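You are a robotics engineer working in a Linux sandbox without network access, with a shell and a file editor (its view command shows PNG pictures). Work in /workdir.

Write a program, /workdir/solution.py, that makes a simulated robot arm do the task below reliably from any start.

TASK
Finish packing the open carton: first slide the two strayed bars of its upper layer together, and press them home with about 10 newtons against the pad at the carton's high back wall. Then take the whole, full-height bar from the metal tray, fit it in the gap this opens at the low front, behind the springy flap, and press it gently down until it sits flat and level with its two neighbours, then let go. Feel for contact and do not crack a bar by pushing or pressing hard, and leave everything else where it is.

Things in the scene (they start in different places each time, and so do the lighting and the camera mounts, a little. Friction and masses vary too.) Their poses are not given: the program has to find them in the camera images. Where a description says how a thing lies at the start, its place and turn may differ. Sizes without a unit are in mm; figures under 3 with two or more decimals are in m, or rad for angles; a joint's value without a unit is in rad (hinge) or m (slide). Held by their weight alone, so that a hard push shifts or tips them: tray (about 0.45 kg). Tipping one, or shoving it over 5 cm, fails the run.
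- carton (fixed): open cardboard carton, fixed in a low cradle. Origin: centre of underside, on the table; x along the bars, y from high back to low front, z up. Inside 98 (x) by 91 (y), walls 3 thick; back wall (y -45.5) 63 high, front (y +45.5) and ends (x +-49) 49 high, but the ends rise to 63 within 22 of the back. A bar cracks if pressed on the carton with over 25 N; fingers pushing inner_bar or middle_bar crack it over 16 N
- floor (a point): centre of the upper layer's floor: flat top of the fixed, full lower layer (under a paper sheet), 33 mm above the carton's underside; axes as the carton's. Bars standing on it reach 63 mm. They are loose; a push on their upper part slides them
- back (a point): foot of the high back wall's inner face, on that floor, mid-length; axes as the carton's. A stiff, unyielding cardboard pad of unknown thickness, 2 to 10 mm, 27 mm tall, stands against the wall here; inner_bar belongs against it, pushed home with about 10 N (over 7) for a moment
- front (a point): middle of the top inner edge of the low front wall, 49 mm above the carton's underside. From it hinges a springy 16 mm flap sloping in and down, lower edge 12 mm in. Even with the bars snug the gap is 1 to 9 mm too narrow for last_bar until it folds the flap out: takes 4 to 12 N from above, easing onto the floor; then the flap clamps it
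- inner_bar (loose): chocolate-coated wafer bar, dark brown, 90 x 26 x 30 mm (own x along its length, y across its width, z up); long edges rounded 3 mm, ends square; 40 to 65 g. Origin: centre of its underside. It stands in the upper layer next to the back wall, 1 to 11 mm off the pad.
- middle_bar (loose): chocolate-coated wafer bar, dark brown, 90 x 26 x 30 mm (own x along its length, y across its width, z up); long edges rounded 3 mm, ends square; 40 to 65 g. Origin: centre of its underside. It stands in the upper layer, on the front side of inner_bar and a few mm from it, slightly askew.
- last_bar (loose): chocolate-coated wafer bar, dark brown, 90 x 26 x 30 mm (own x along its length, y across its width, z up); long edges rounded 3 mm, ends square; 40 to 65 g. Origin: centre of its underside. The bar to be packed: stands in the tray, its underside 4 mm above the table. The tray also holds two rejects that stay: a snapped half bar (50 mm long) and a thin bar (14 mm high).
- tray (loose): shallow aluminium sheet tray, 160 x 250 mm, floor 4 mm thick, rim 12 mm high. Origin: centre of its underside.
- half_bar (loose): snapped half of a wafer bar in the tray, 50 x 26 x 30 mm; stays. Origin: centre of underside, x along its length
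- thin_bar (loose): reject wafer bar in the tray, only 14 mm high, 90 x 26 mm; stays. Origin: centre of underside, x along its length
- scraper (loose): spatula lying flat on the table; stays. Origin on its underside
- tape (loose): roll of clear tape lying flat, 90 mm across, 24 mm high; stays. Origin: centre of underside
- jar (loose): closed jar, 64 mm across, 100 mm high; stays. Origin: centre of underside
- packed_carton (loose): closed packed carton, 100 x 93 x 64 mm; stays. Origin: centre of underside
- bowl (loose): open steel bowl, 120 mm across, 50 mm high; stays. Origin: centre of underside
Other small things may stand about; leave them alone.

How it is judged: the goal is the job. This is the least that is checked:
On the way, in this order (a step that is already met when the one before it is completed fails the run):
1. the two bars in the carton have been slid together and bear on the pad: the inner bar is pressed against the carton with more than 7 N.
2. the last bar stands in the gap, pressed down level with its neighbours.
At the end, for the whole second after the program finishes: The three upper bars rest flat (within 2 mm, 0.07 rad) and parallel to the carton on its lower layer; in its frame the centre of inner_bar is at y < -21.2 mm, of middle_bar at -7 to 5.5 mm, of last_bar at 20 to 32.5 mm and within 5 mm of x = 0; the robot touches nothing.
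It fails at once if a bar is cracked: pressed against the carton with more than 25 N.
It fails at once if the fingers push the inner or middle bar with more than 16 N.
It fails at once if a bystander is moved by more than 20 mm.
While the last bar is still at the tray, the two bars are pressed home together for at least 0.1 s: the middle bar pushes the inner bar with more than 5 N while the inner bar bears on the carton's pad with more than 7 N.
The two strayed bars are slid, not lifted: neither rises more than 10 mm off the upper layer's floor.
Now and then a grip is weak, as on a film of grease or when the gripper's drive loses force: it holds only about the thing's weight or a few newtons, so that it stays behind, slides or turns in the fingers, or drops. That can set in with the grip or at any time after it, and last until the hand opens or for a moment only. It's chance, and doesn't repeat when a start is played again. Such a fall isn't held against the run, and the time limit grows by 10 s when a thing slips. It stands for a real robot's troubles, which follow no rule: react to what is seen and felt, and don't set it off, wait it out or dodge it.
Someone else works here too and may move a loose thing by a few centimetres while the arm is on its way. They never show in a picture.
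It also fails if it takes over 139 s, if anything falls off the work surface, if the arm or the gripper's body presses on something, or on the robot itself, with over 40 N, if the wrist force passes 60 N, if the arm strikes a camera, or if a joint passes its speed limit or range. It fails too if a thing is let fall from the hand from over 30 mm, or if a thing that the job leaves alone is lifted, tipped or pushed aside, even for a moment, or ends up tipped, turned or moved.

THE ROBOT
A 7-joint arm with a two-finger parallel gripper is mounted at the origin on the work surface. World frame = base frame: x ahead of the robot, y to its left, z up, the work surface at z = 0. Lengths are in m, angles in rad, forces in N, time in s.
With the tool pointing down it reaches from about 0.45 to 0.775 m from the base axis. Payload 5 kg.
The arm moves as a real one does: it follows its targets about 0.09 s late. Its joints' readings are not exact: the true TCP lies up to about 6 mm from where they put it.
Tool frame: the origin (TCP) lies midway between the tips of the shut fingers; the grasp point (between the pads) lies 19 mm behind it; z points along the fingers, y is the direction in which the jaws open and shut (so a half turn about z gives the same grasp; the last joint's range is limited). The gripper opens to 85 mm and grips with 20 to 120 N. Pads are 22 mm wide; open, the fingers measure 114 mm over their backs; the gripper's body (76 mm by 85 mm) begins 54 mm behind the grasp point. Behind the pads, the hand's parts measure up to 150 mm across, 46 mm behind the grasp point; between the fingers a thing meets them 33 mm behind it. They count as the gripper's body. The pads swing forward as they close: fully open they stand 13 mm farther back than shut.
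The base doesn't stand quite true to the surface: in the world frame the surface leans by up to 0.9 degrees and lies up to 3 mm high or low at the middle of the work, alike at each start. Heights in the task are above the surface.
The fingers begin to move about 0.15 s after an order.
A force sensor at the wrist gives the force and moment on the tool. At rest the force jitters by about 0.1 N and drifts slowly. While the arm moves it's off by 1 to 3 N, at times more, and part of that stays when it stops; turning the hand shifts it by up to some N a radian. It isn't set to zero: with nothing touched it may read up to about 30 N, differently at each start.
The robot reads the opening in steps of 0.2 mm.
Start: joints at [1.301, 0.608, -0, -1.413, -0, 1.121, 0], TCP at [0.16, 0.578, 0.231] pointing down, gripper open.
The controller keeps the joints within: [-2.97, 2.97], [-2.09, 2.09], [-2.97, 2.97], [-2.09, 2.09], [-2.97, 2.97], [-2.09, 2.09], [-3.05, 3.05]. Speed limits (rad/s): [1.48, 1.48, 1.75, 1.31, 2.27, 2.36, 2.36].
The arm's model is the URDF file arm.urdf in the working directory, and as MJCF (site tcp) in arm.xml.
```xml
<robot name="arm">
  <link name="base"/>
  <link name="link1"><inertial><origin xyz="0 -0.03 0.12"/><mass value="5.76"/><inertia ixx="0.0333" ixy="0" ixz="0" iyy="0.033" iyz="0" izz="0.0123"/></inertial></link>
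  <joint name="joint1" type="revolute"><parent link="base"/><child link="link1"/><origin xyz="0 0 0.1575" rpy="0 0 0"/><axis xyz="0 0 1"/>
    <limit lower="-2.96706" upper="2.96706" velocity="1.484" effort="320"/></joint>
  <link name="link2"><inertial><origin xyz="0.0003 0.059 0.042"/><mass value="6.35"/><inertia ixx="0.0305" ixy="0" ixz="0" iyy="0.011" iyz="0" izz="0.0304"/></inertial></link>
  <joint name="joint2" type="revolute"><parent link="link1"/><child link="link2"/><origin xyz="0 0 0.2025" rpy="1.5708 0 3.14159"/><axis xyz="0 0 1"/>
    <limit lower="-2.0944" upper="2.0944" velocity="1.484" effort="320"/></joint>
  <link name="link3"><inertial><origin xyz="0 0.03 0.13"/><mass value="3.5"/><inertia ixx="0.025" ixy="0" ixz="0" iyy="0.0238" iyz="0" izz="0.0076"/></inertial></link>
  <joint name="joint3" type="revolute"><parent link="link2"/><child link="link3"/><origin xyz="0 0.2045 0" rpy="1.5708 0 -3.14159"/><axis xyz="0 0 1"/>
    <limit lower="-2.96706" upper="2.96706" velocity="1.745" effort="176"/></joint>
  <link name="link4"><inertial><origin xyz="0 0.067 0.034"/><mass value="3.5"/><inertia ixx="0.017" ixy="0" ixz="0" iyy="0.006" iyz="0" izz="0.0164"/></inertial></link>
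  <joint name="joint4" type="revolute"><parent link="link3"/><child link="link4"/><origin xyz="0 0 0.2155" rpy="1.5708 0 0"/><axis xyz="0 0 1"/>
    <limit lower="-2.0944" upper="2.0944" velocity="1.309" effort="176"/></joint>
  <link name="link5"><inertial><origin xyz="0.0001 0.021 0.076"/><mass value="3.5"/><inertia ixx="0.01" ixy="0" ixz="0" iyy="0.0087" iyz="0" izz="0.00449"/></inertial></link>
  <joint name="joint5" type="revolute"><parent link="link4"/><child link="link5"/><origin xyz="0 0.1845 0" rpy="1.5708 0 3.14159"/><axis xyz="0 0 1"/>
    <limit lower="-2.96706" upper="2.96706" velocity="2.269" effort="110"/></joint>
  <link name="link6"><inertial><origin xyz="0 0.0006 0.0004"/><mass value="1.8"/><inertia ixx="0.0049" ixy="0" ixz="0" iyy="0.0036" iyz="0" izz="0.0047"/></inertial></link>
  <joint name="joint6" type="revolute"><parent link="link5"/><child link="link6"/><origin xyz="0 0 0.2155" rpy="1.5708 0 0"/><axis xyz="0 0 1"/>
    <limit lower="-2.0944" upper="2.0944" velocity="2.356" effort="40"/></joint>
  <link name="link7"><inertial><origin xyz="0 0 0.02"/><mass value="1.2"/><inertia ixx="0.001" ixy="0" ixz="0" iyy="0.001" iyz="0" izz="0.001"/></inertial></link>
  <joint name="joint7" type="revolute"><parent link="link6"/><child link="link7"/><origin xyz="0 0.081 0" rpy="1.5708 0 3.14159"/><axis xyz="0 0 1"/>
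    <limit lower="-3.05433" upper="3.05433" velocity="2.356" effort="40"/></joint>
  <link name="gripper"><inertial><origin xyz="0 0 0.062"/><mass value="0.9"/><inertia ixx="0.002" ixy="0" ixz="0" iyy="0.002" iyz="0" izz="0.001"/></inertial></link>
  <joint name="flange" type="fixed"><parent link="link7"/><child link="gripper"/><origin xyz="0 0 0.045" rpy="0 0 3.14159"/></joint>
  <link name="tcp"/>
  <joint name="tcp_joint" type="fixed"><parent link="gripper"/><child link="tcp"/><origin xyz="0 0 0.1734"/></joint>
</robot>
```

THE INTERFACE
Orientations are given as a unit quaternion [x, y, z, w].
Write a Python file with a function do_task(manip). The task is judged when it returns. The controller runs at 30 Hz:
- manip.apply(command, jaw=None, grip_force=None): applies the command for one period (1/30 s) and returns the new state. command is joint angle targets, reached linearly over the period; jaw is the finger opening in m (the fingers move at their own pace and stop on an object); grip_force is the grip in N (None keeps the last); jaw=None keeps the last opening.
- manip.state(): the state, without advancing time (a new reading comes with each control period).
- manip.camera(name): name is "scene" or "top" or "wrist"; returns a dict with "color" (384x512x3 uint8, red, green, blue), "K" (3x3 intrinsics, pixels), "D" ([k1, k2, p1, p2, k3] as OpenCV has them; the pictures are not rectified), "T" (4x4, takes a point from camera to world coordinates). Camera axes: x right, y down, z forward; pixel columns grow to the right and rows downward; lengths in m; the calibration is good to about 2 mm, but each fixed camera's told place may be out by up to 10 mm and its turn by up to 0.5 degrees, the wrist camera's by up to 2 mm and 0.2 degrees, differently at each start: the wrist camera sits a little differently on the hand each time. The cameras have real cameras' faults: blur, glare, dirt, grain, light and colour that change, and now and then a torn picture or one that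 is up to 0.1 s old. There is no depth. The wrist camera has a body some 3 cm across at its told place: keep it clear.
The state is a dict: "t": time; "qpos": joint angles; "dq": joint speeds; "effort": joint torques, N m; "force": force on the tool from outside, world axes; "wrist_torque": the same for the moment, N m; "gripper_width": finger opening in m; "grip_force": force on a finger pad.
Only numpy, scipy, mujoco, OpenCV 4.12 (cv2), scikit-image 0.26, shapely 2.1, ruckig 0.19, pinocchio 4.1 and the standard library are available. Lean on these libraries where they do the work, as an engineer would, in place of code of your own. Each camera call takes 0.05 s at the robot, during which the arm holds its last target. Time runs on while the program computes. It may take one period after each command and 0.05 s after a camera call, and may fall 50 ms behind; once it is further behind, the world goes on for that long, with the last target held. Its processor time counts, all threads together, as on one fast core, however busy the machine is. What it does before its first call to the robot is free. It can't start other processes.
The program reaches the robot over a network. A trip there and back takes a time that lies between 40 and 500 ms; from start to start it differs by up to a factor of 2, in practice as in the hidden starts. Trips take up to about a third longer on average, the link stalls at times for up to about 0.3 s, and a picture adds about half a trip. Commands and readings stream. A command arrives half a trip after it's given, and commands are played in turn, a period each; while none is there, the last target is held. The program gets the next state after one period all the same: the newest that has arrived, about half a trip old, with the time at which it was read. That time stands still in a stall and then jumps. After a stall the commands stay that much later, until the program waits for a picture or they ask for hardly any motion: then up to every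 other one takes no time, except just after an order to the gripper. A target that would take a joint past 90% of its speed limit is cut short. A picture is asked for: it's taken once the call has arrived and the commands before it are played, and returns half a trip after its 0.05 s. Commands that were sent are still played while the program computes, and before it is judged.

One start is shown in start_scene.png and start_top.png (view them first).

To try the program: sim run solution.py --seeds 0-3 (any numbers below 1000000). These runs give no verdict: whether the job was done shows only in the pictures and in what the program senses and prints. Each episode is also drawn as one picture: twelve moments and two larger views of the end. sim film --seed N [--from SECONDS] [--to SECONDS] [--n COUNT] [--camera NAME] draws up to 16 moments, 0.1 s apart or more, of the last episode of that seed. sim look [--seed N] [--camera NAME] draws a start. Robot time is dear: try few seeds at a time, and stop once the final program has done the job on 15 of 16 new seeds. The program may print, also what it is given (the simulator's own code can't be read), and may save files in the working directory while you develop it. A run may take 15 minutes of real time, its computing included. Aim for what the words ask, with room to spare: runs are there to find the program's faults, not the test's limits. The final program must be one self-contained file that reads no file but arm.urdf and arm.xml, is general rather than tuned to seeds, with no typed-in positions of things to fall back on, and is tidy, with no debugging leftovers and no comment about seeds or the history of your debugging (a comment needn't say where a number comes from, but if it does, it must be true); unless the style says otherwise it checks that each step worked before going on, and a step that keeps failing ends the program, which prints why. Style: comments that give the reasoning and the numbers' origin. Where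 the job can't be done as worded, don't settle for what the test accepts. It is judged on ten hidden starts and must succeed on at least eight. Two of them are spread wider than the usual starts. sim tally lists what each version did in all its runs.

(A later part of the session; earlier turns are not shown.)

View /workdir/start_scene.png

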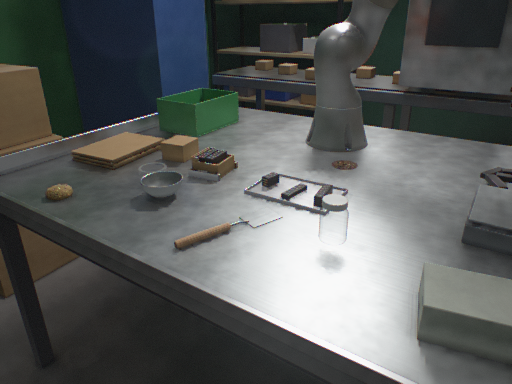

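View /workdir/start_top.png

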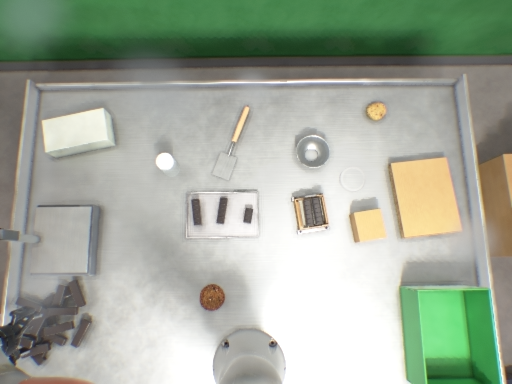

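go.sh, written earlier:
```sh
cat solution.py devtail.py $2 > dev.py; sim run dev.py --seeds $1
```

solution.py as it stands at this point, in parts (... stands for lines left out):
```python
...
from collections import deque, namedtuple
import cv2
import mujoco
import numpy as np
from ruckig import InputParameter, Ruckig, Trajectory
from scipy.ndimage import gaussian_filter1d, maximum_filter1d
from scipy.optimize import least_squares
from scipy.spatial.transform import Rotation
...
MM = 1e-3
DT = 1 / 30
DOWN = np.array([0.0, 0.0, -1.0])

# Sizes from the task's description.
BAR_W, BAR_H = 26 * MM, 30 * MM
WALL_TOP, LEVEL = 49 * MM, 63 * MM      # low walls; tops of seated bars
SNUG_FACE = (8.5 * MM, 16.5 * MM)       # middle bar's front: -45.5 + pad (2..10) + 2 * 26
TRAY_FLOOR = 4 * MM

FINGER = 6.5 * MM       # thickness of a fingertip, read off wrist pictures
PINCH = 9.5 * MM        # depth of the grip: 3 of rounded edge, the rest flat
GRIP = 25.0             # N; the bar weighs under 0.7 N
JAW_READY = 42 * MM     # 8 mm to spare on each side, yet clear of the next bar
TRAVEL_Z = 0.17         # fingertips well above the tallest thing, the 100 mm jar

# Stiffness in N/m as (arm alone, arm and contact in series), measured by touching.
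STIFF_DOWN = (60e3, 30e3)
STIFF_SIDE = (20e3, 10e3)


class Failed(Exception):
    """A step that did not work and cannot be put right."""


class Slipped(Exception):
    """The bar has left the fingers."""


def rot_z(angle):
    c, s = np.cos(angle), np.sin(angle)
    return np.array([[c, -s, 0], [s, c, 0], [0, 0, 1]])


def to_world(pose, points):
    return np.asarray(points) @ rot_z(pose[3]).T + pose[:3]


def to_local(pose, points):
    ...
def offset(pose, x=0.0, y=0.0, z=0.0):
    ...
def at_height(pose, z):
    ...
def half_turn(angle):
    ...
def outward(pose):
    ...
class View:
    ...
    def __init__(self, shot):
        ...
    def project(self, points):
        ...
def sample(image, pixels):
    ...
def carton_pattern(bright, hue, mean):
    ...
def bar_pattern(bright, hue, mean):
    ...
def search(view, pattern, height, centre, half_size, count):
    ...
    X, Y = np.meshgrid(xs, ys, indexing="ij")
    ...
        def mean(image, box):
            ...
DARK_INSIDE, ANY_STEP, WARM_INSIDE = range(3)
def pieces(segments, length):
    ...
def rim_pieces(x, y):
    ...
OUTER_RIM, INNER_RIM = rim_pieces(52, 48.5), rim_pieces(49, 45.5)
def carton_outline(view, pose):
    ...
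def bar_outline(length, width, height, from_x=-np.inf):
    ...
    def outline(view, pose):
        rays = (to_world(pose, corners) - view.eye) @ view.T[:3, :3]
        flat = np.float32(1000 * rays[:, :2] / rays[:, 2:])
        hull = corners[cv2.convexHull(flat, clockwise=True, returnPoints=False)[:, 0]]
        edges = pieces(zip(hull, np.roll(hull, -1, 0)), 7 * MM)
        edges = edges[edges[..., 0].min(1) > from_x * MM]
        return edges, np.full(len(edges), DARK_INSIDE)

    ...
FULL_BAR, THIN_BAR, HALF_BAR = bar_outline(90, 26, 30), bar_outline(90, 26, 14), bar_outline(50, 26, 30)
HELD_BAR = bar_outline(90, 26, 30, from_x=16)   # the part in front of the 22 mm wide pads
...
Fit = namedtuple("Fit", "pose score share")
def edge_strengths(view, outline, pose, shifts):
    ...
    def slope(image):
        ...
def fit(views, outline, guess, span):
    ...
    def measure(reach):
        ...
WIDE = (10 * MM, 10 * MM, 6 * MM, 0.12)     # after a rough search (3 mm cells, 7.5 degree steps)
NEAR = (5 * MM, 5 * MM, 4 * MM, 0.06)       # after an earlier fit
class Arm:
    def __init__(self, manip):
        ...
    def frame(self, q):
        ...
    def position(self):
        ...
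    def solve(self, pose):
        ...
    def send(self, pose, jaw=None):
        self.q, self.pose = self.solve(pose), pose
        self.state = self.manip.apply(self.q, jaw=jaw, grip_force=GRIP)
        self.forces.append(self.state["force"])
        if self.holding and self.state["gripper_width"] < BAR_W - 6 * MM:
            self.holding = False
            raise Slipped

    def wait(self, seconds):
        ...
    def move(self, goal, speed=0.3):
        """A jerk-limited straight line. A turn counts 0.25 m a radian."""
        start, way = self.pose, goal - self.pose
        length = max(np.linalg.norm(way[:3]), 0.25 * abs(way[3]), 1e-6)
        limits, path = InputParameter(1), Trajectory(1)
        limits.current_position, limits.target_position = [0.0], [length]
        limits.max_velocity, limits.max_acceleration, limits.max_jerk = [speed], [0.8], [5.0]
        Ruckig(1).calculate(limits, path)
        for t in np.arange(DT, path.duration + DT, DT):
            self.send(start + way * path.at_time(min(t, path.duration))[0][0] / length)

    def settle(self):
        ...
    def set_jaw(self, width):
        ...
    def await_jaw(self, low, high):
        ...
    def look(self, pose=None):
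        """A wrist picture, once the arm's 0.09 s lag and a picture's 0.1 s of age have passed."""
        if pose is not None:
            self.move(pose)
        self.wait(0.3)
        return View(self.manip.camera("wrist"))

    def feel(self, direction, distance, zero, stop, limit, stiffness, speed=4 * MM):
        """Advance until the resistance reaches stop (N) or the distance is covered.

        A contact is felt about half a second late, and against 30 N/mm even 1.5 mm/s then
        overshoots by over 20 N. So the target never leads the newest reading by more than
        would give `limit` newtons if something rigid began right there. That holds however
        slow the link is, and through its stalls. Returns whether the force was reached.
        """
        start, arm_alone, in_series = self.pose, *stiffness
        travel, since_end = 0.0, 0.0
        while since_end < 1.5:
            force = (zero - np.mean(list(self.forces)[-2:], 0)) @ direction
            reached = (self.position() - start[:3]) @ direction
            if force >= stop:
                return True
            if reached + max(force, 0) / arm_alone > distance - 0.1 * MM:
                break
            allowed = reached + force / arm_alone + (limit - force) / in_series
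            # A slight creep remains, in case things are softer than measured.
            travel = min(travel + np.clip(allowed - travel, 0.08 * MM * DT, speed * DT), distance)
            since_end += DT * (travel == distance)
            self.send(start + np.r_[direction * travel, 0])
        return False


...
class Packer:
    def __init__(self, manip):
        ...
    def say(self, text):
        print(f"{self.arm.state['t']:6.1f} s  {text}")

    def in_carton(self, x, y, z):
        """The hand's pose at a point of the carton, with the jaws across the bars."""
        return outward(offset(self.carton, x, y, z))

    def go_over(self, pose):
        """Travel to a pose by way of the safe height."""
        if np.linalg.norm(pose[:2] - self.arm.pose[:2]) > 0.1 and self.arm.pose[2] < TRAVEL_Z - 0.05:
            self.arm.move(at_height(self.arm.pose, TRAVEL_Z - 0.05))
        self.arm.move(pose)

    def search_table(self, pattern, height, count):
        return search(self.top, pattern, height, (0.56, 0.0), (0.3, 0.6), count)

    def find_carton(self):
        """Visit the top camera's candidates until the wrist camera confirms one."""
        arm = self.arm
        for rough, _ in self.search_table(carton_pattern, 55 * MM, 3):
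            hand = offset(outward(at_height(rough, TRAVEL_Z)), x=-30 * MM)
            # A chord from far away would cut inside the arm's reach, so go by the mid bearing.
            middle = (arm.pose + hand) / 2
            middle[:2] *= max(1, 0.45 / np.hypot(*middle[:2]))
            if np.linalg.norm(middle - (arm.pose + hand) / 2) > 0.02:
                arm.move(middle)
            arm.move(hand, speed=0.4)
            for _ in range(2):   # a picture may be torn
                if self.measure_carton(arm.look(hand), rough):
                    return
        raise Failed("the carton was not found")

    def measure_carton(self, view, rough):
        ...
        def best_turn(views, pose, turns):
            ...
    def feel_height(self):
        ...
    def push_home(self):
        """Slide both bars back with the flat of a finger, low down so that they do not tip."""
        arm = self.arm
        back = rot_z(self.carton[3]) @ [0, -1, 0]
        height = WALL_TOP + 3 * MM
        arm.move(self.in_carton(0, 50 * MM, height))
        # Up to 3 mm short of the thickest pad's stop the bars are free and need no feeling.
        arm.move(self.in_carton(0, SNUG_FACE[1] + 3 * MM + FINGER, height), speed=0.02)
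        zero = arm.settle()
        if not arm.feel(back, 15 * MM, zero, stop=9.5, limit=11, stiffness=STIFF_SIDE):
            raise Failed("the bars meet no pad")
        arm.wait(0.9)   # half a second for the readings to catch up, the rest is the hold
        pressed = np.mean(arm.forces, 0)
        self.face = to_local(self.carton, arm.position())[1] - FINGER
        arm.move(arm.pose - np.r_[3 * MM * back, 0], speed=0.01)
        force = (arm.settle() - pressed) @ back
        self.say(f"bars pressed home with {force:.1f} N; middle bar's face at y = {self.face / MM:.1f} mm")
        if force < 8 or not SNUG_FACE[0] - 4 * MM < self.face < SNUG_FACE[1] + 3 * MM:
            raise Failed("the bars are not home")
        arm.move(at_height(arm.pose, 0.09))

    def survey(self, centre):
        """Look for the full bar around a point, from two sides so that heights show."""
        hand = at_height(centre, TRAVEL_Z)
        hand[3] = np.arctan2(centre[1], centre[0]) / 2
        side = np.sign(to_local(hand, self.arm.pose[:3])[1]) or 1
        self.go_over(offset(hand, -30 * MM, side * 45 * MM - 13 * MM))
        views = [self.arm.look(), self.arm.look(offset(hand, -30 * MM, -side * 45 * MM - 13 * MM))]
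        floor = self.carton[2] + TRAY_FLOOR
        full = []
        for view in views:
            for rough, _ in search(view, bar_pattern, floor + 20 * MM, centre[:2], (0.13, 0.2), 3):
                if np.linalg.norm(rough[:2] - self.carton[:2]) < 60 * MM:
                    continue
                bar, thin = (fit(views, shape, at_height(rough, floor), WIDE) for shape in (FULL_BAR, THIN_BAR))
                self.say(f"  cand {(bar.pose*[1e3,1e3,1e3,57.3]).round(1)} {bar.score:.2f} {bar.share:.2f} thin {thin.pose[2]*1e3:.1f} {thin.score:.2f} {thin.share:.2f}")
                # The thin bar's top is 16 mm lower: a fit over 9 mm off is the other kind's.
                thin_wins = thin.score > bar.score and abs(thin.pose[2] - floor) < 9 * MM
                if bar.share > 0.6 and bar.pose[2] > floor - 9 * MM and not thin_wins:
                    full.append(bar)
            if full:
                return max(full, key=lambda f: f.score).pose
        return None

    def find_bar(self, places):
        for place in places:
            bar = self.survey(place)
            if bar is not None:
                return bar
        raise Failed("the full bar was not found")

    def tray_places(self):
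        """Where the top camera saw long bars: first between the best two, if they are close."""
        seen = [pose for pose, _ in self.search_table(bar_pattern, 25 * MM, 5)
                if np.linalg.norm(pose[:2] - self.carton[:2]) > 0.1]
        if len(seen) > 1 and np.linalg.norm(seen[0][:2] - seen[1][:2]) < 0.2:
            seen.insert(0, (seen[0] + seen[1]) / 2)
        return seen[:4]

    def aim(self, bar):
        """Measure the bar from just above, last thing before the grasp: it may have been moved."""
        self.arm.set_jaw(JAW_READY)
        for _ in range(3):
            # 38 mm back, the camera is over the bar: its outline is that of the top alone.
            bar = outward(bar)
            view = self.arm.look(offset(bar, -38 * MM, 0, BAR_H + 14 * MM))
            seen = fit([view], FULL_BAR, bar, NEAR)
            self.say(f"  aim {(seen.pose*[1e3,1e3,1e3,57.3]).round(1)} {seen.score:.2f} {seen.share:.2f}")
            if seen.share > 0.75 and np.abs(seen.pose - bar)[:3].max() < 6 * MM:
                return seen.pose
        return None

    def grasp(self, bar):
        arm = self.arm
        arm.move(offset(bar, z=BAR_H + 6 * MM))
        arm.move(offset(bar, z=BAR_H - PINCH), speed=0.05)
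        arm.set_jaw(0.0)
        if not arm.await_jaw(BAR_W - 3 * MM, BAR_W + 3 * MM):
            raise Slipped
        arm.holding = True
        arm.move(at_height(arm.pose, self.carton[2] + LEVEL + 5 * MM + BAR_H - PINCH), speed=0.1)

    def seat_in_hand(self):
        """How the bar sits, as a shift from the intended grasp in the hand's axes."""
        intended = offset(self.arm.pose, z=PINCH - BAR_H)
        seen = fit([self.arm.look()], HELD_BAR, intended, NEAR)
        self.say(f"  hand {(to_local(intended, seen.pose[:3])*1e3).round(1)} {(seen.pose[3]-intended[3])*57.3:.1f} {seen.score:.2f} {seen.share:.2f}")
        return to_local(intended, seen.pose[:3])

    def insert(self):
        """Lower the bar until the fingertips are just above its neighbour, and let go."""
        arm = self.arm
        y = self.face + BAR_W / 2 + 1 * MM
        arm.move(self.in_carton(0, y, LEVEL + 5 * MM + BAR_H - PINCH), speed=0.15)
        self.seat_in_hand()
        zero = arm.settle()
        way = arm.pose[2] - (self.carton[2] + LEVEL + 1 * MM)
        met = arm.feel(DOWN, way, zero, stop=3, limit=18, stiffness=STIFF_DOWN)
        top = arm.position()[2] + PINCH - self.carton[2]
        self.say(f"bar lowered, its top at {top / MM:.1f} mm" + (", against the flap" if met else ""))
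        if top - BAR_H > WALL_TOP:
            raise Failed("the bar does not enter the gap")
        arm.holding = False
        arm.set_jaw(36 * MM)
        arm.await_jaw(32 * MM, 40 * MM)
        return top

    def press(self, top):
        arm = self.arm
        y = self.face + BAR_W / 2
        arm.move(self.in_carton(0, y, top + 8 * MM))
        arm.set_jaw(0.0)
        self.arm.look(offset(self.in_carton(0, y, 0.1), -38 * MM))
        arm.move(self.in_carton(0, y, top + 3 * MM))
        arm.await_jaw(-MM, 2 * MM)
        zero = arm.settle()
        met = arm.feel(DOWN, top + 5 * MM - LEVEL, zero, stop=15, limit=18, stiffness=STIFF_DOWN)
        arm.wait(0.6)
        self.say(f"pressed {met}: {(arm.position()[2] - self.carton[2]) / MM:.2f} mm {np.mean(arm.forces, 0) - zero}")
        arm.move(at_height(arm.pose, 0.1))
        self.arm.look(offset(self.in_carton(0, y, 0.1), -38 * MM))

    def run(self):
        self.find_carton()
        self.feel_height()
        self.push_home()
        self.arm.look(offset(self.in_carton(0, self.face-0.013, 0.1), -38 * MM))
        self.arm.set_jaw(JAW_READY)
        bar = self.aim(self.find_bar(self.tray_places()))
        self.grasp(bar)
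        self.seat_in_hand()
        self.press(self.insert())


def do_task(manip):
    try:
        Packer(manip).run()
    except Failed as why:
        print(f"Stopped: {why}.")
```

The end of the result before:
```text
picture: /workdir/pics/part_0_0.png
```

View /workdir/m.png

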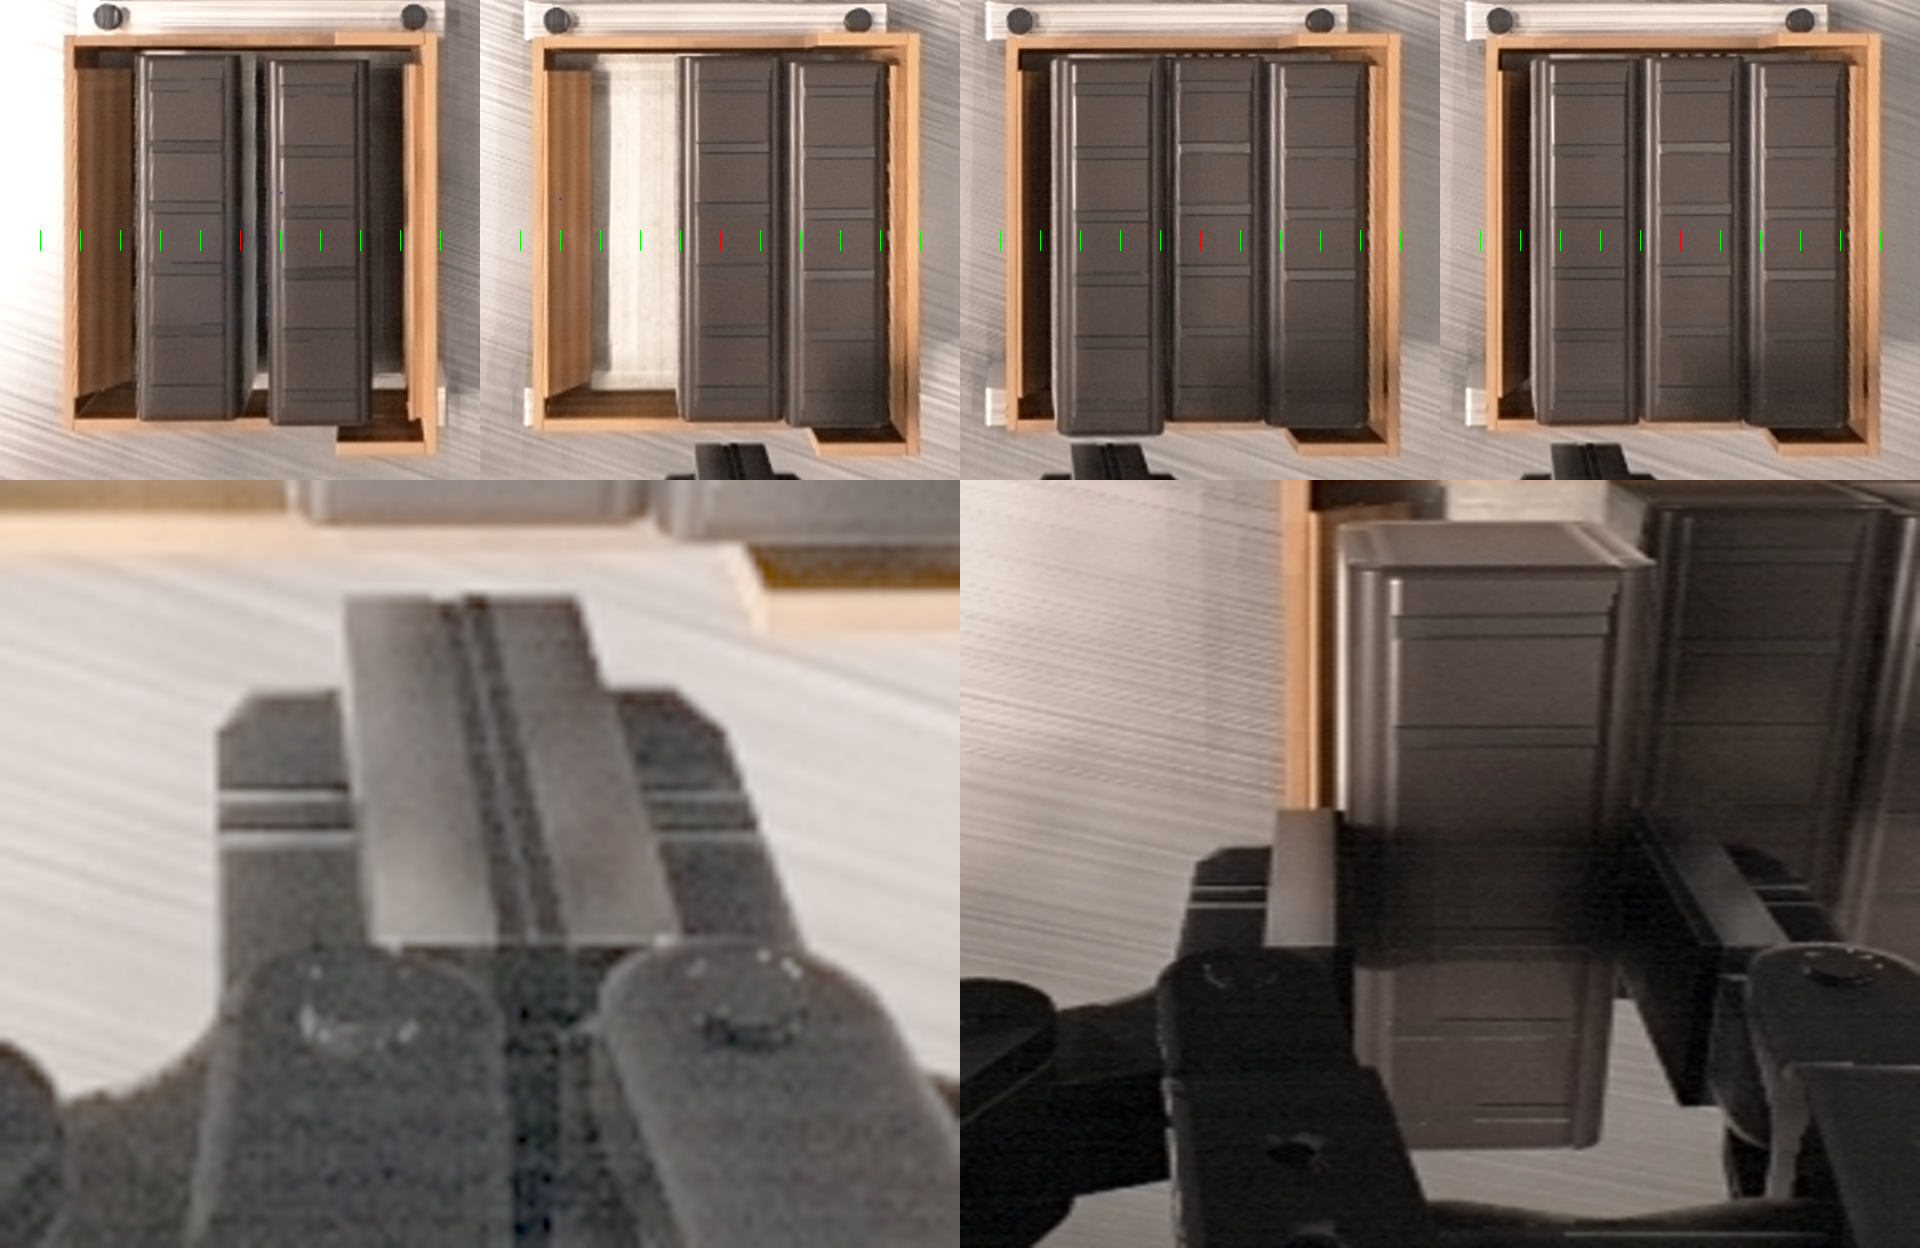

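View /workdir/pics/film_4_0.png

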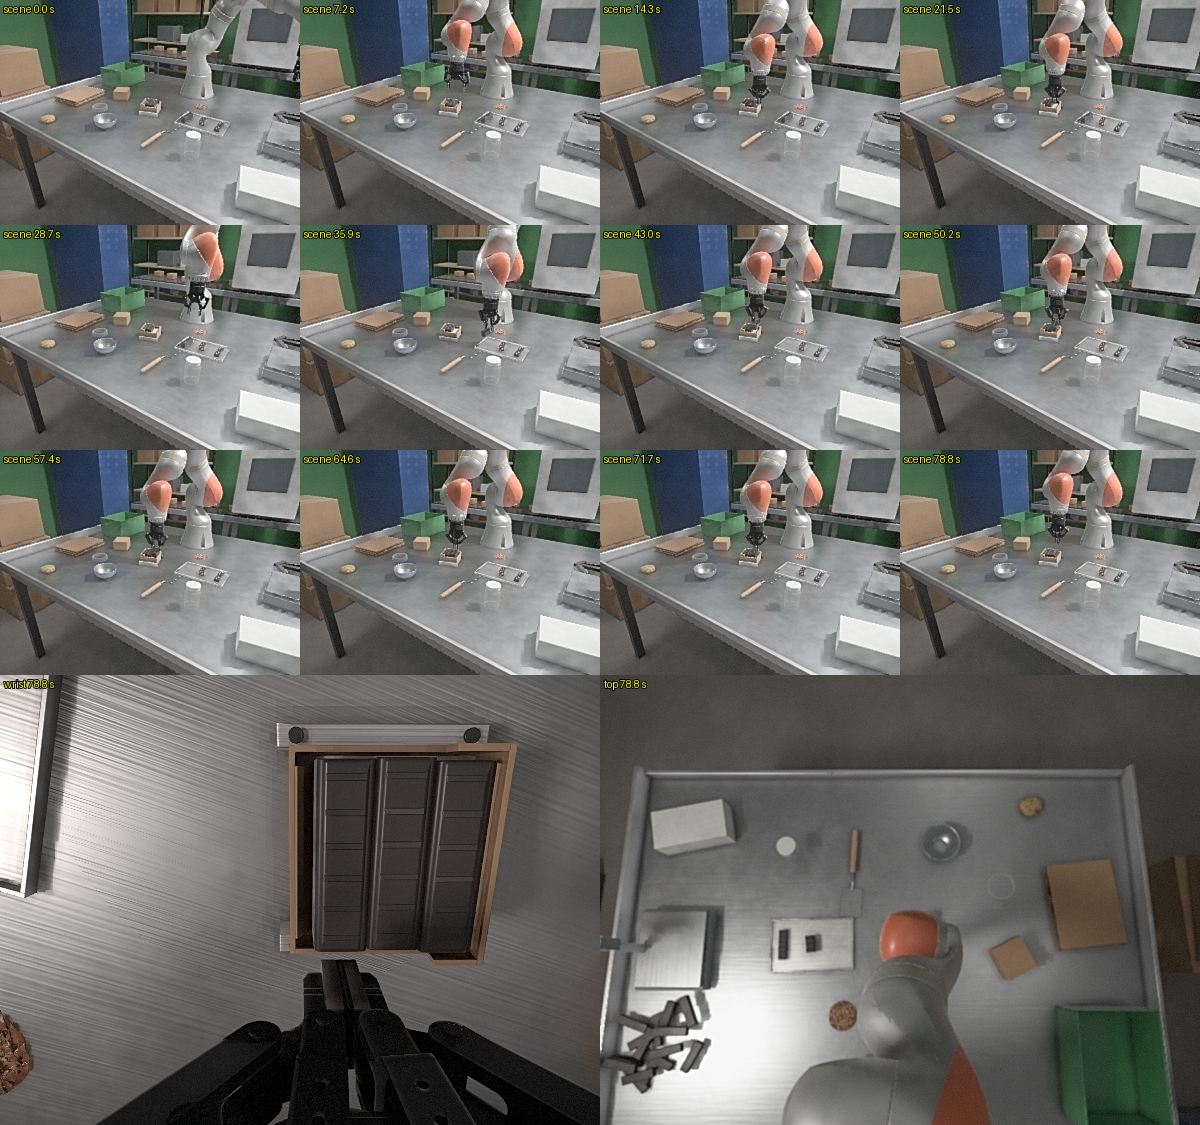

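```bash
cd /workdir; python - <<'E'
s=open('solution.py').read()
def R(a,b):
    global s
    assert s.count(a)==1,(a,s.count(a)); s=s.replace(a,b)
R("FINGER = 6.5 * MM       # thickness of a fingertip, read off wrist pictures","FINGER = 11 * MM        # TCP to where a finger's back meets a bar in the push: touch against pictures")
R("""TRAVEL_Z = 0.17         # fingertips well above the tallest thing, the 100 mm jar
""","""TRAVEL_Z = 0.17         # fingertips well above the tallest thing, the 100 mm jar
CARRY_Z = LEVEL + 5 * MM + BAR_H - PINCH    # a held bar clears the carton by 5 mm
MIN_RADIUS = 0.418      # the elbow's limit lets the TCP come to 0.411 m from the base axis
""")
R("""measured by touching.
STIFF_DOWN = (60e3, 30e3)
STIFF_SIDE = (20e3, 10e3)""","""a little over the highest measured.
STIFF_DOWN = (75e3, 48e3)
STIFF_SIDE = (20e3, 13e3)
STIFF_FLAP = (75e3, 18e3)   # with the flap's spring in between: far softer, this only caps the speed""")
R('''    """The bar has left the fingers."""
''','''    """The bar has left the fingers."""


class Askew(Exception):
    """The bar is still held, but not so that it would enter the gap."""
''')
R('''        edges = edges[edges[..., 0].min(1) > from_x * MM]
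        return edges, np.full(len(edges), DARK_INSIDE)
''','''        kinds = np.full(len(edges), DARK_INSIDE)
        # An end face in view may be brighter than the top, so its upper edge counts as well.
        eye_x = to_local(pose, view.eye)[0] / MM
        if abs(eye_x) > length / 2 + 5:
            x = np.sign(eye_x) * length / 2
            upper = pieces([MM * np.array([(x, 3 - width / 2, height), (x, width / 2 - 3, height)])], 7 * MM)
            edges, kinds = np.vstack([edges, upper]), np.r_[kinds, [ANY_STEP] * len(upper)]
        shown = edges[..., 0].min(1) > from_x * MM
        return edges[shown], kinds[shown]
''')
R('''        """A jerk-limited straight line. A turn counts 0.25 m a radian."""
        start, way = self.pose, goal - self.pose
        length = max(np.linalg.norm(way[:3]), 0.25 * abs(way[3]), 1e-6)
''','''        """A jerk-limited move, bent round the base: a long chord would leave the arm's reach."""
        start, end = (np.r_[np.hypot(*p[:2]), np.arctan2(p[1], p[0]), p[2:]] for p in (self.pose, goal))
        way = end - start
        # Counting a radian of turn as 0.3 m keeps the last joint well within its speed.
        length = max(np.linalg.norm(way[:3] * [1, max(start[0], end[0]), 1]), 0.3 * abs(way[3]), 1e-6)
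''')
R('''            self.send(start + way * path.at_time(min(t, path.duration))[0][0] / length)
''','''            radius, bearing, z, yaw = start + way * path.at_time(min(t, path.duration))[0][0] / length
            self.send(np.array([radius * np.cos(bearing), radius * np.sin(bearing), z, yaw]))
''')
R('''        if pose is not None:
            self.move(pose)
''','''        if pose is not None:
            self.move(np.r_[pose[:2] * max(1, MIN_RADIUS / np.hypot(*pose[:2])), pose[2:]])
''')
R("against 30 N/mm even 1.5 mm/s then\n        overshoots by over 20 N.","against 30 N/mm or more even 1.5 mm/s\n        then overshoots by 20 N.")
R("self.state[\"gripper_width\"] < BAR_W - 6 * MM","self.state[\"gripper_width\"] < BAR_W - 4 * MM")
a=s.index("    def go_over");b=s.index("    def search_table")
s=s[:a]+s[b:]
a=s.index("            # A chord from far");b=s.index("            for _ in range(2):   # a picture may be torn")
s=s[:a]+"            arm.move(at_height(arm.pose, max(arm.pose[2], TRAVEL_Z)))\n"+s[b:]
R('''        # Up to 3 mm short of the thickest pad's stop the bars are free and need no feeling.
        arm.move(self.in_carton(0, SNUG_FACE[1] + 3 * MM + FINGER, height), speed=0.02)''','''        # Until 4.5 mm (more than the camera's error) short of the thickest pad they slide freely.
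        arm.move(self.in_carton(0, SNUG_FACE[1] + 4.5 * MM + FINGER, height), speed=0.02)''')
R("arm.feel(back, 15 * MM, zero, stop=9.5, limit=11,","arm.feel(back, 18 * MM, zero, stop=9.8, limit=11.5,")
R("SNUG_FACE[1] + 3 * MM:","SNUG_FACE[1] + 4 * MM:")
a=s.index("    def survey");b=s.index("def do_task")
s=s[:a]+'''    def tray_places(self):
        """Where the top camera saw long bars: first between the best two, if they are close."""
        seen = [pose for pose, _ in self.search_table(bar_pattern, 25 * MM, 5)
                if np.linalg.norm(pose[:2] - self.carton[:2]) > 0.1]
        if len(seen) > 1 and np.linalg.norm(seen[0][:2] - seen[1][:2]) < 0.2:
            dx, dy = (seen[0] - seen[1])[:2]   # turned so that they lie side by side in the picture
            seen.insert(0, np.r_[(seen[0][:3] + seen[1][:3]) / 2, np.arctan2(-dx, dy)])
        return seen[:4]

    def survey(self, place):
        """Look for the full bar around a place, from two sides so that heights show."""
        arm = self.arm
        hand = outward(at_height(place, TRAVEL_Z))
        arm.move(at_height(arm.pose, max(arm.pose[2], 0.12)))
        side = np.sign(to_local(hand, arm.pose[:3])[1]) or 1
        views = [arm.look(offset(hand, -30 * MM, (y - 13) * MM)) for y in (45 * side, -45 * side)]
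        floor = self.carton[2] + TRAY_FLOOR
        for view in views:
            full = []
            for rough, _ in search(view, bar_pattern, floor + 20 * MM, place[:2], (0.15, 0.2), 3):
                if np.linalg.norm(rough[:2] - self.carton[:2]) < 60 * MM:
                    continue
                bar, thin = (fit(views, shape, at_height(rough, floor), WIDE) for shape in (FULL_BAR, THIN_BAR))
                self.say(f"  cand {(bar.pose*[1e3,1e3,1e3,57.3]).round(1)} {bar.score:.2f} {bar.share:.2f} thin {thin.pose[2]*1e3:.1f} {thin.score:.2f} {thin.share:.2f}")
                # The tops differ by 16 mm, so a fit that floats or sinks 9 mm is the other kind's.
                thin_wins = thin.score > bar.score and abs(thin.pose[2] - floor) < 9 * MM
                if bar.share > 0.6 and bar.pose[2] > floor - 9 * MM and not thin_wins:
                    full.append(bar)
            if full:
                return max(full, key=lambda f: f.score).pose
        return None

    def aim(self, bar):
        """Measure the bar from just above, last thing before the grasp: it may have been moved."""
        arm, bar = self.arm, outward(bar)
        # 38 mm back, the camera is over the bar, and the outline is that of its top alone.
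        hand = offset(bar, -38 * MM, 0, BAR_H + 14 * MM)
        for _ in range(2):   # a picture may be torn
            seen = fit([arm.look(hand)], FULL_BAR, bar, NEAR)
            self.say(f"  aim {(seen.pose*[1e3,1e3,1e3,57.3]).round(1)} {seen.score:.2f} {seen.share:.2f}")
            if seen.share > 0.75 and np.abs(seen.pose - bar)[:3].max() < 7 * MM:
                return seen.pose
        return None

    def find_bar(self, places):
        """The full bar's pose, with the open fingers just above it."""
        self.arm.set_jaw(JAW_READY)
        for place in places:
            for _ in range(2):
                bar = self.survey(place)
                if bar is None:
                    break
                aimed = self.aim(bar)
                if aimed is not None:
                    return aimed
                self.say("the bar is no longer where it was seen")
                place = bar
        raise Failed("the full bar was not found")

    def grasp(self, bar):
        arm = self.arm
        arm.move(offset(bar, z=BAR_H + 6 * MM))
        arm.move(offset(bar, z=BAR_H - PINCH), speed=0.05)
        arm.set_jaw(0.0)
        if not arm.await_jaw(-MM, BAR_W + 7 * MM) or arm.state["gripper_width"] < BAR_W - 3 * MM:
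            raise Slipped
        arm.holding = True
        arm.move(at_height(arm.pose, max(self.carton[2] + CARRY_Z, arm.pose[2] + 10 * MM)), speed=0.1)

    def check_hold(self):
        """See that the bar has not slid or turned in the fingers; a turn lifts or lowers its end."""
        intended = offset(self.arm.pose, z=PINCH - BAR_H)
        for _ in range(2):
            seen = fit([self.arm.look()], HELD_BAR, intended, NEAR)
            along, _, up = to_local(intended, seen.pose[:3])
            self.say(f"  hand {(to_local(intended, seen.pose[:3])*1e3).round(1)} {(seen.pose[3]-intended[3])*57.3:.1f} {seen.score:.2f} {seen.share:.2f} w {self.arm.state['gripper_width']*1e3:.1f}")
            # The carton leaves 4 mm at each end; the camera's own height is good to about 3 mm.
            if seen.share > 0.55 and abs(along) < 3 * MM and abs(up) < 6 * MM:
                return
        raise Askew

    def put_down(self, spot):
        """Set the held bar down by feel, to take hold of it afresh."""
        arm = self.arm
        arm.move(at_height(arm.pose, max(arm.pose[2], self.carton[2] + CARRY_Z)), speed=0.05)
        arm.move(at_height(spot, arm.pose[2]), speed=0.15)
        arm.move(offset(spot, z=BAR_H - PINCH + 12 * MM), speed=0.1)
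        arm.feel(DOWN, 10 * MM, arm.settle(), stop=2, limit=18, stiffness=STIFF_FLAP)
        self.let_go(JAW_READY)

    def let_go(self, width):
        self.arm.holding = False
        self.arm.set_jaw(width)
        if not self.arm.await_jaw(width - 4 * MM, width + 4 * MM):
            raise Failed("the fingers do not open")

    def insert(self):
        """Carry the bar to the gap, lower it in and let go. Returns the height of its top."""
        arm = self.arm
        # Stopping short of the carton gives a plain background for a last look at the hold.
        arm.move(self.in_carton(0, 85 * MM, CARRY_Z), speed=0.15)
        self.check_hold()
        # 1.2 mm off its neighbour; the thickest pad leaves 3 mm of play.
        arm.move(self.in_carton(0, self.face + BAR_W / 2 + 1.2 * MM, CARRY_Z), speed=0.1)
        zero = arm.settle()
        # Slowly while its underside passes the neighbour's top and then the walls' (rigid if it
        # were misplaced), faster in between, until the fingertips are 1 mm above the neighbour.
        below_tips = BAR_H - PINCH
        for tips, stiffness in ((LEVEL - 2 * MM + below_tips, STIFF_DOWN),
                                (WALL_TOP + 4 * MM + below_tips, STIFF_FLAP),
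                                (LEVEL + 1 * MM, STIFF_DOWN)):
            if arm.feel(DOWN, arm.pose[2] - self.carton[2] - tips, zero, 2.5, 22, stiffness):
                break
        top = arm.position()[2] + PINCH - self.carton[2]
        self.say(f"bar lowered until its top is at {top / MM:.1f} mm")
        if top - BAR_H > WALL_TOP - 1 * MM:
            raise Askew
        self.let_go(36 * MM)
        return top

    def look_in_gap(self):
        """The pose of a bar that has fallen at the gap, or None."""
        slot = self.in_carton(0, self.face + BAR_W / 2, 0)
        self.arm.move(at_height(self.arm.pose, 0.115))
        views = [self.arm.look(offset(at_height(slot, 0.115), -35 * MM, y * MM)) for y in (17, -43)]
        seen = max((fit(views, FULL_BAR, offset(slot, z=z * MM), (6 * MM, 6 * MM, 5 * MM, 0.1)) for z in (38, 48)),
                   key=lambda f: f.score)
        self.say(f"  gap {(to_local(slot, seen.pose[:3])*1e3).round(1)} {(seen.pose[3]-slot[3])*57.3:.1f} {seen.score:.2f} {seen.share:.2f}")
        return seen.pose if seen.share > 0.5 else None

    def press(self, top):
        """Press the bar past the flap with the shut fingertips, until it is felt on the floor."""
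        arm = self.arm
        y = self.face + BAR_W / 2
        arm.move(self.in_carton(0, y, top + 8 * MM))
        arm.set_jaw(0.0)
        if not arm.await_jaw(-MM, 2 * MM):
            raise Failed("the fingers do not shut")
        arm.move(self.in_carton(0, y, top + 3 * MM))
        zero = arm.settle()
        # The flap takes at most 12 N, and nothing rigid is left between the walls and the floor.
        if not arm.feel(DOWN, top + 1 * MM - LEVEL, zero, stop=16, limit=19, stiffness=STIFF_FLAP):
            arm.feel(DOWN, 4 * MM, zero, stop=13, limit=15, stiffness=STIFF_DOWN)
        arm.wait(0.7)
        proud = arm.position()[2] - self.carton[2] - LEVEL
        force = (np.mean(arm.forces, 0) - zero)[2]
        arm.move(at_height(arm.pose, 0.11))
        self.say(f"bar pressed with {force:.1f} N, its top {proud / MM:+.1f} mm from level")
        if force < 5 or abs(proud) > 1.5 * MM:
            raise Failed("the bar is not seated")

    def bring_bar(self):
        """Get the bar into the gap, fetching it again if it slips. Returns the height of its top."""
        arm = self.arm
        places = self.tray_places()
        bar = first = self.find_bar(places)
        for _ in range(4):
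            try:
                try:
                    self.grasp(bar)
                    self.check_hold()
                    return self.insert()
                except Askew:
                    self.say("the bar is not held straight: setting it down")
                    self.put_down(first)
            except Slipped:
                self.say("the bar has slipped from the fingers")
            spot = np.r_[arm.position(), arm.pose[3]]
            arm.set_jaw(JAW_READY)
            arm.move(at_height(arm.pose, arm.pose[2] + 25 * MM))
            if np.linalg.norm(spot[:2] - self.carton[:2]) < 70 * MM:
                bar = self.look_in_gap()
                if bar is not None:
                    x, _, z = to_local(self.carton, bar[:3])
                    if abs(x) < 5 * MM and z < WALL_TOP - 2 * MM:
                        return z + BAR_H
                    bar = outward(bar)
            else:
                bar = self.aim(bar) if np.linalg.norm(spot[:2] - bar[:2]) < 15 * MM else None
            if bar is None:
                bar = self.find_bar([spot] + places)
        raise Failed("the bar could not be held")

    def run(self):
        self.find_carton()
        self.feel_height()
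        self.push_home()
        self.arm.look(offset(self.in_carton(0, self.face-0.013, 0.1), -38 * MM)) #DEV
        self.press(self.bring_bar())
        self.look_in_gap() #DEV


'''+s[b:]
open('solution.py','w').write(s)
E
sh go.sh 1-3
```

```text
seed 1: ran (95.48 s, 2.31 s of it while the program computed)
  peaks (forces smoothed over 0.04 s; joint_speed as a share of its limit): {'wrist_N': 15.31, 'joint_speed': 0.45}
  printed:
       9.0 s  carton at [539.2 -65.6   0. ] mm, turned 11.2 deg; 88% of its rim seen (50% if reversed)
      20.8 s  front wall felt +0.3 mm from where it was seen
      31.0 s  bars pressed home with 10.4 N; middle bar's face at y = 16.7 mm
      38.1 s    cand [509.1 279.3   8.9 -23.6] 0.54 1.00 thin 24.9 0.47 0.81
      38.1 s    cand [337.3 265.1  16.9 -10.1] 0.05 0.12 thin 15.2 0.06 0.14
      38.1 s    cand [ 4.908e+02  1.949e+02  2.000e-01 -9.400e+00] 0.42 0.93 thin 5.0 0.53 0.95
      40.3 s    aim [508.  278.3   8.  -23.7] 0.58 1.00
      44.2 s    hand [ 0.1  0.  -0. ] 0.5 0.40 0.83 w 25.2
      47.4 s    hand [-0.2 -0.5 -1.9] 1.1 0.39 0.67 w 25.2
      68.7 s  bar lowered until its top is at 77.2 mm
      90.3 s  bar pressed with 14.4 N, its top -0.4 mm from level
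      93.3 s    gap [ 3.3  0.5 43.6] 0.0 0.34 0.67
    d/r_05c14897.pkl
seed 2: ran (92.33 s, 2.31 s of it while the program computed)
  peaks (forces smoothed over 0.04 s; joint_speed as a share of its limit): {'wrist_N': 15.12, 'joint_speed': 0.37}
  printed:
       9.5 s  carton at [ 630.1 -242.    -2.3] mm, turned 18.8 deg; 90% of its rim seen (47% if reversed)
      19.7 s  front wall felt +0.3 mm from where it was seen
      33.4 s  bars pressed home with 10.5 N; middle bar's face at y = 13.3 mm
      40.2 s    cand [ 5.596e+02  9.110e+01 -1.260e+01 -1.000e-01] 0.41 0.95 thin 4.1 0.37 0.79
      40.2 s    cand [560.2  12.4   1.8   5.5] 0.44 0.93 thin 5.3 0.27 0.64
      40.2 s    cand [ 436.1 -134.2    2.1  -89.1] 0.08 0.22 thin 0.5 0.13 0.26
      42.4 s    aim [559.   11.    2.    5.4] 0.49 0.92
      46.1 s    hand [ 0.  -2.3 -1.8] 0.6 0.50 1.00 w 25.2
      48.6 s    hand [ 0.1 -2.  -1.2] 0.2 0.29 0.60 w 25.2
      69.9 s  bar lowered until its top is at 73.6 mm
      87.4 s  bar pressed with 13.8 N, its top -0.5 mm from level
      90.3 s    gap [ 3.8  4.  25.7] 0.1 0.35 0.66
    d/r_be27b424.pkl
seed 3: ran (84.03 s, 2.21 s of it while the program computed)
  peaks (forces smoothed over 0.04 s; joint_speed as a share of its limit): {'wrist_N': 14.68, 'joint_speed': 0.34}
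  printed:
       9.2 s  carton at [ 519.8 -317.2   -1.3] mm, turned 2.9 deg; 90% of its rim seen (57% if reversed)
      19.2 s  front wall felt -0.6 mm from where it was seen
      30.7 s  bars pressed home with 10.5 N; middle bar's face at y = 13.9 mm
      37.6 s    cand [ 5.189e+02  4.670e+01  4.000e-01 -5.500e+00] 0.41 0.86 thin 3.9 0.42 0.86
      37.6 s    cand [517.6 136.1   5.9 -13.5] 0.41 0.71 thin 7.7 0.29 0.66
      37.6 s    cand [369.8 -57.7  15.2  28.2] 0.12 0.29 thin 9.5 0.13 0.28
      39.6 s    aim [516.  134.8   3.2 -13.6] 0.54 0.92
      43.2 s    hand [-0.9 -2.2 -0.2] 0.7 0.43 0.80 w 25.2
      46.9 s    hand [-1.  -1.9  0.5] 0.4 0.33 0.60 w 25.2
      65.1 s  bar lowered until its top is at 73.5 mm
      79.4 s  bar pressed with 14.0 N, its top -0.4 mm from level
      82.2 s    gap [ 3.7  3.7 27.7] -0.1 0.50 0.78
    d/r_1996eaa0.pkl
seed 1 drawn, picture: /workdir/pics/film_7_1.png
seed 2 drawn, picture: /workdir/pics/film_7_2.png
seed 3 drawn, picture: /workdir/pics/film_7_3.png
3 run
```

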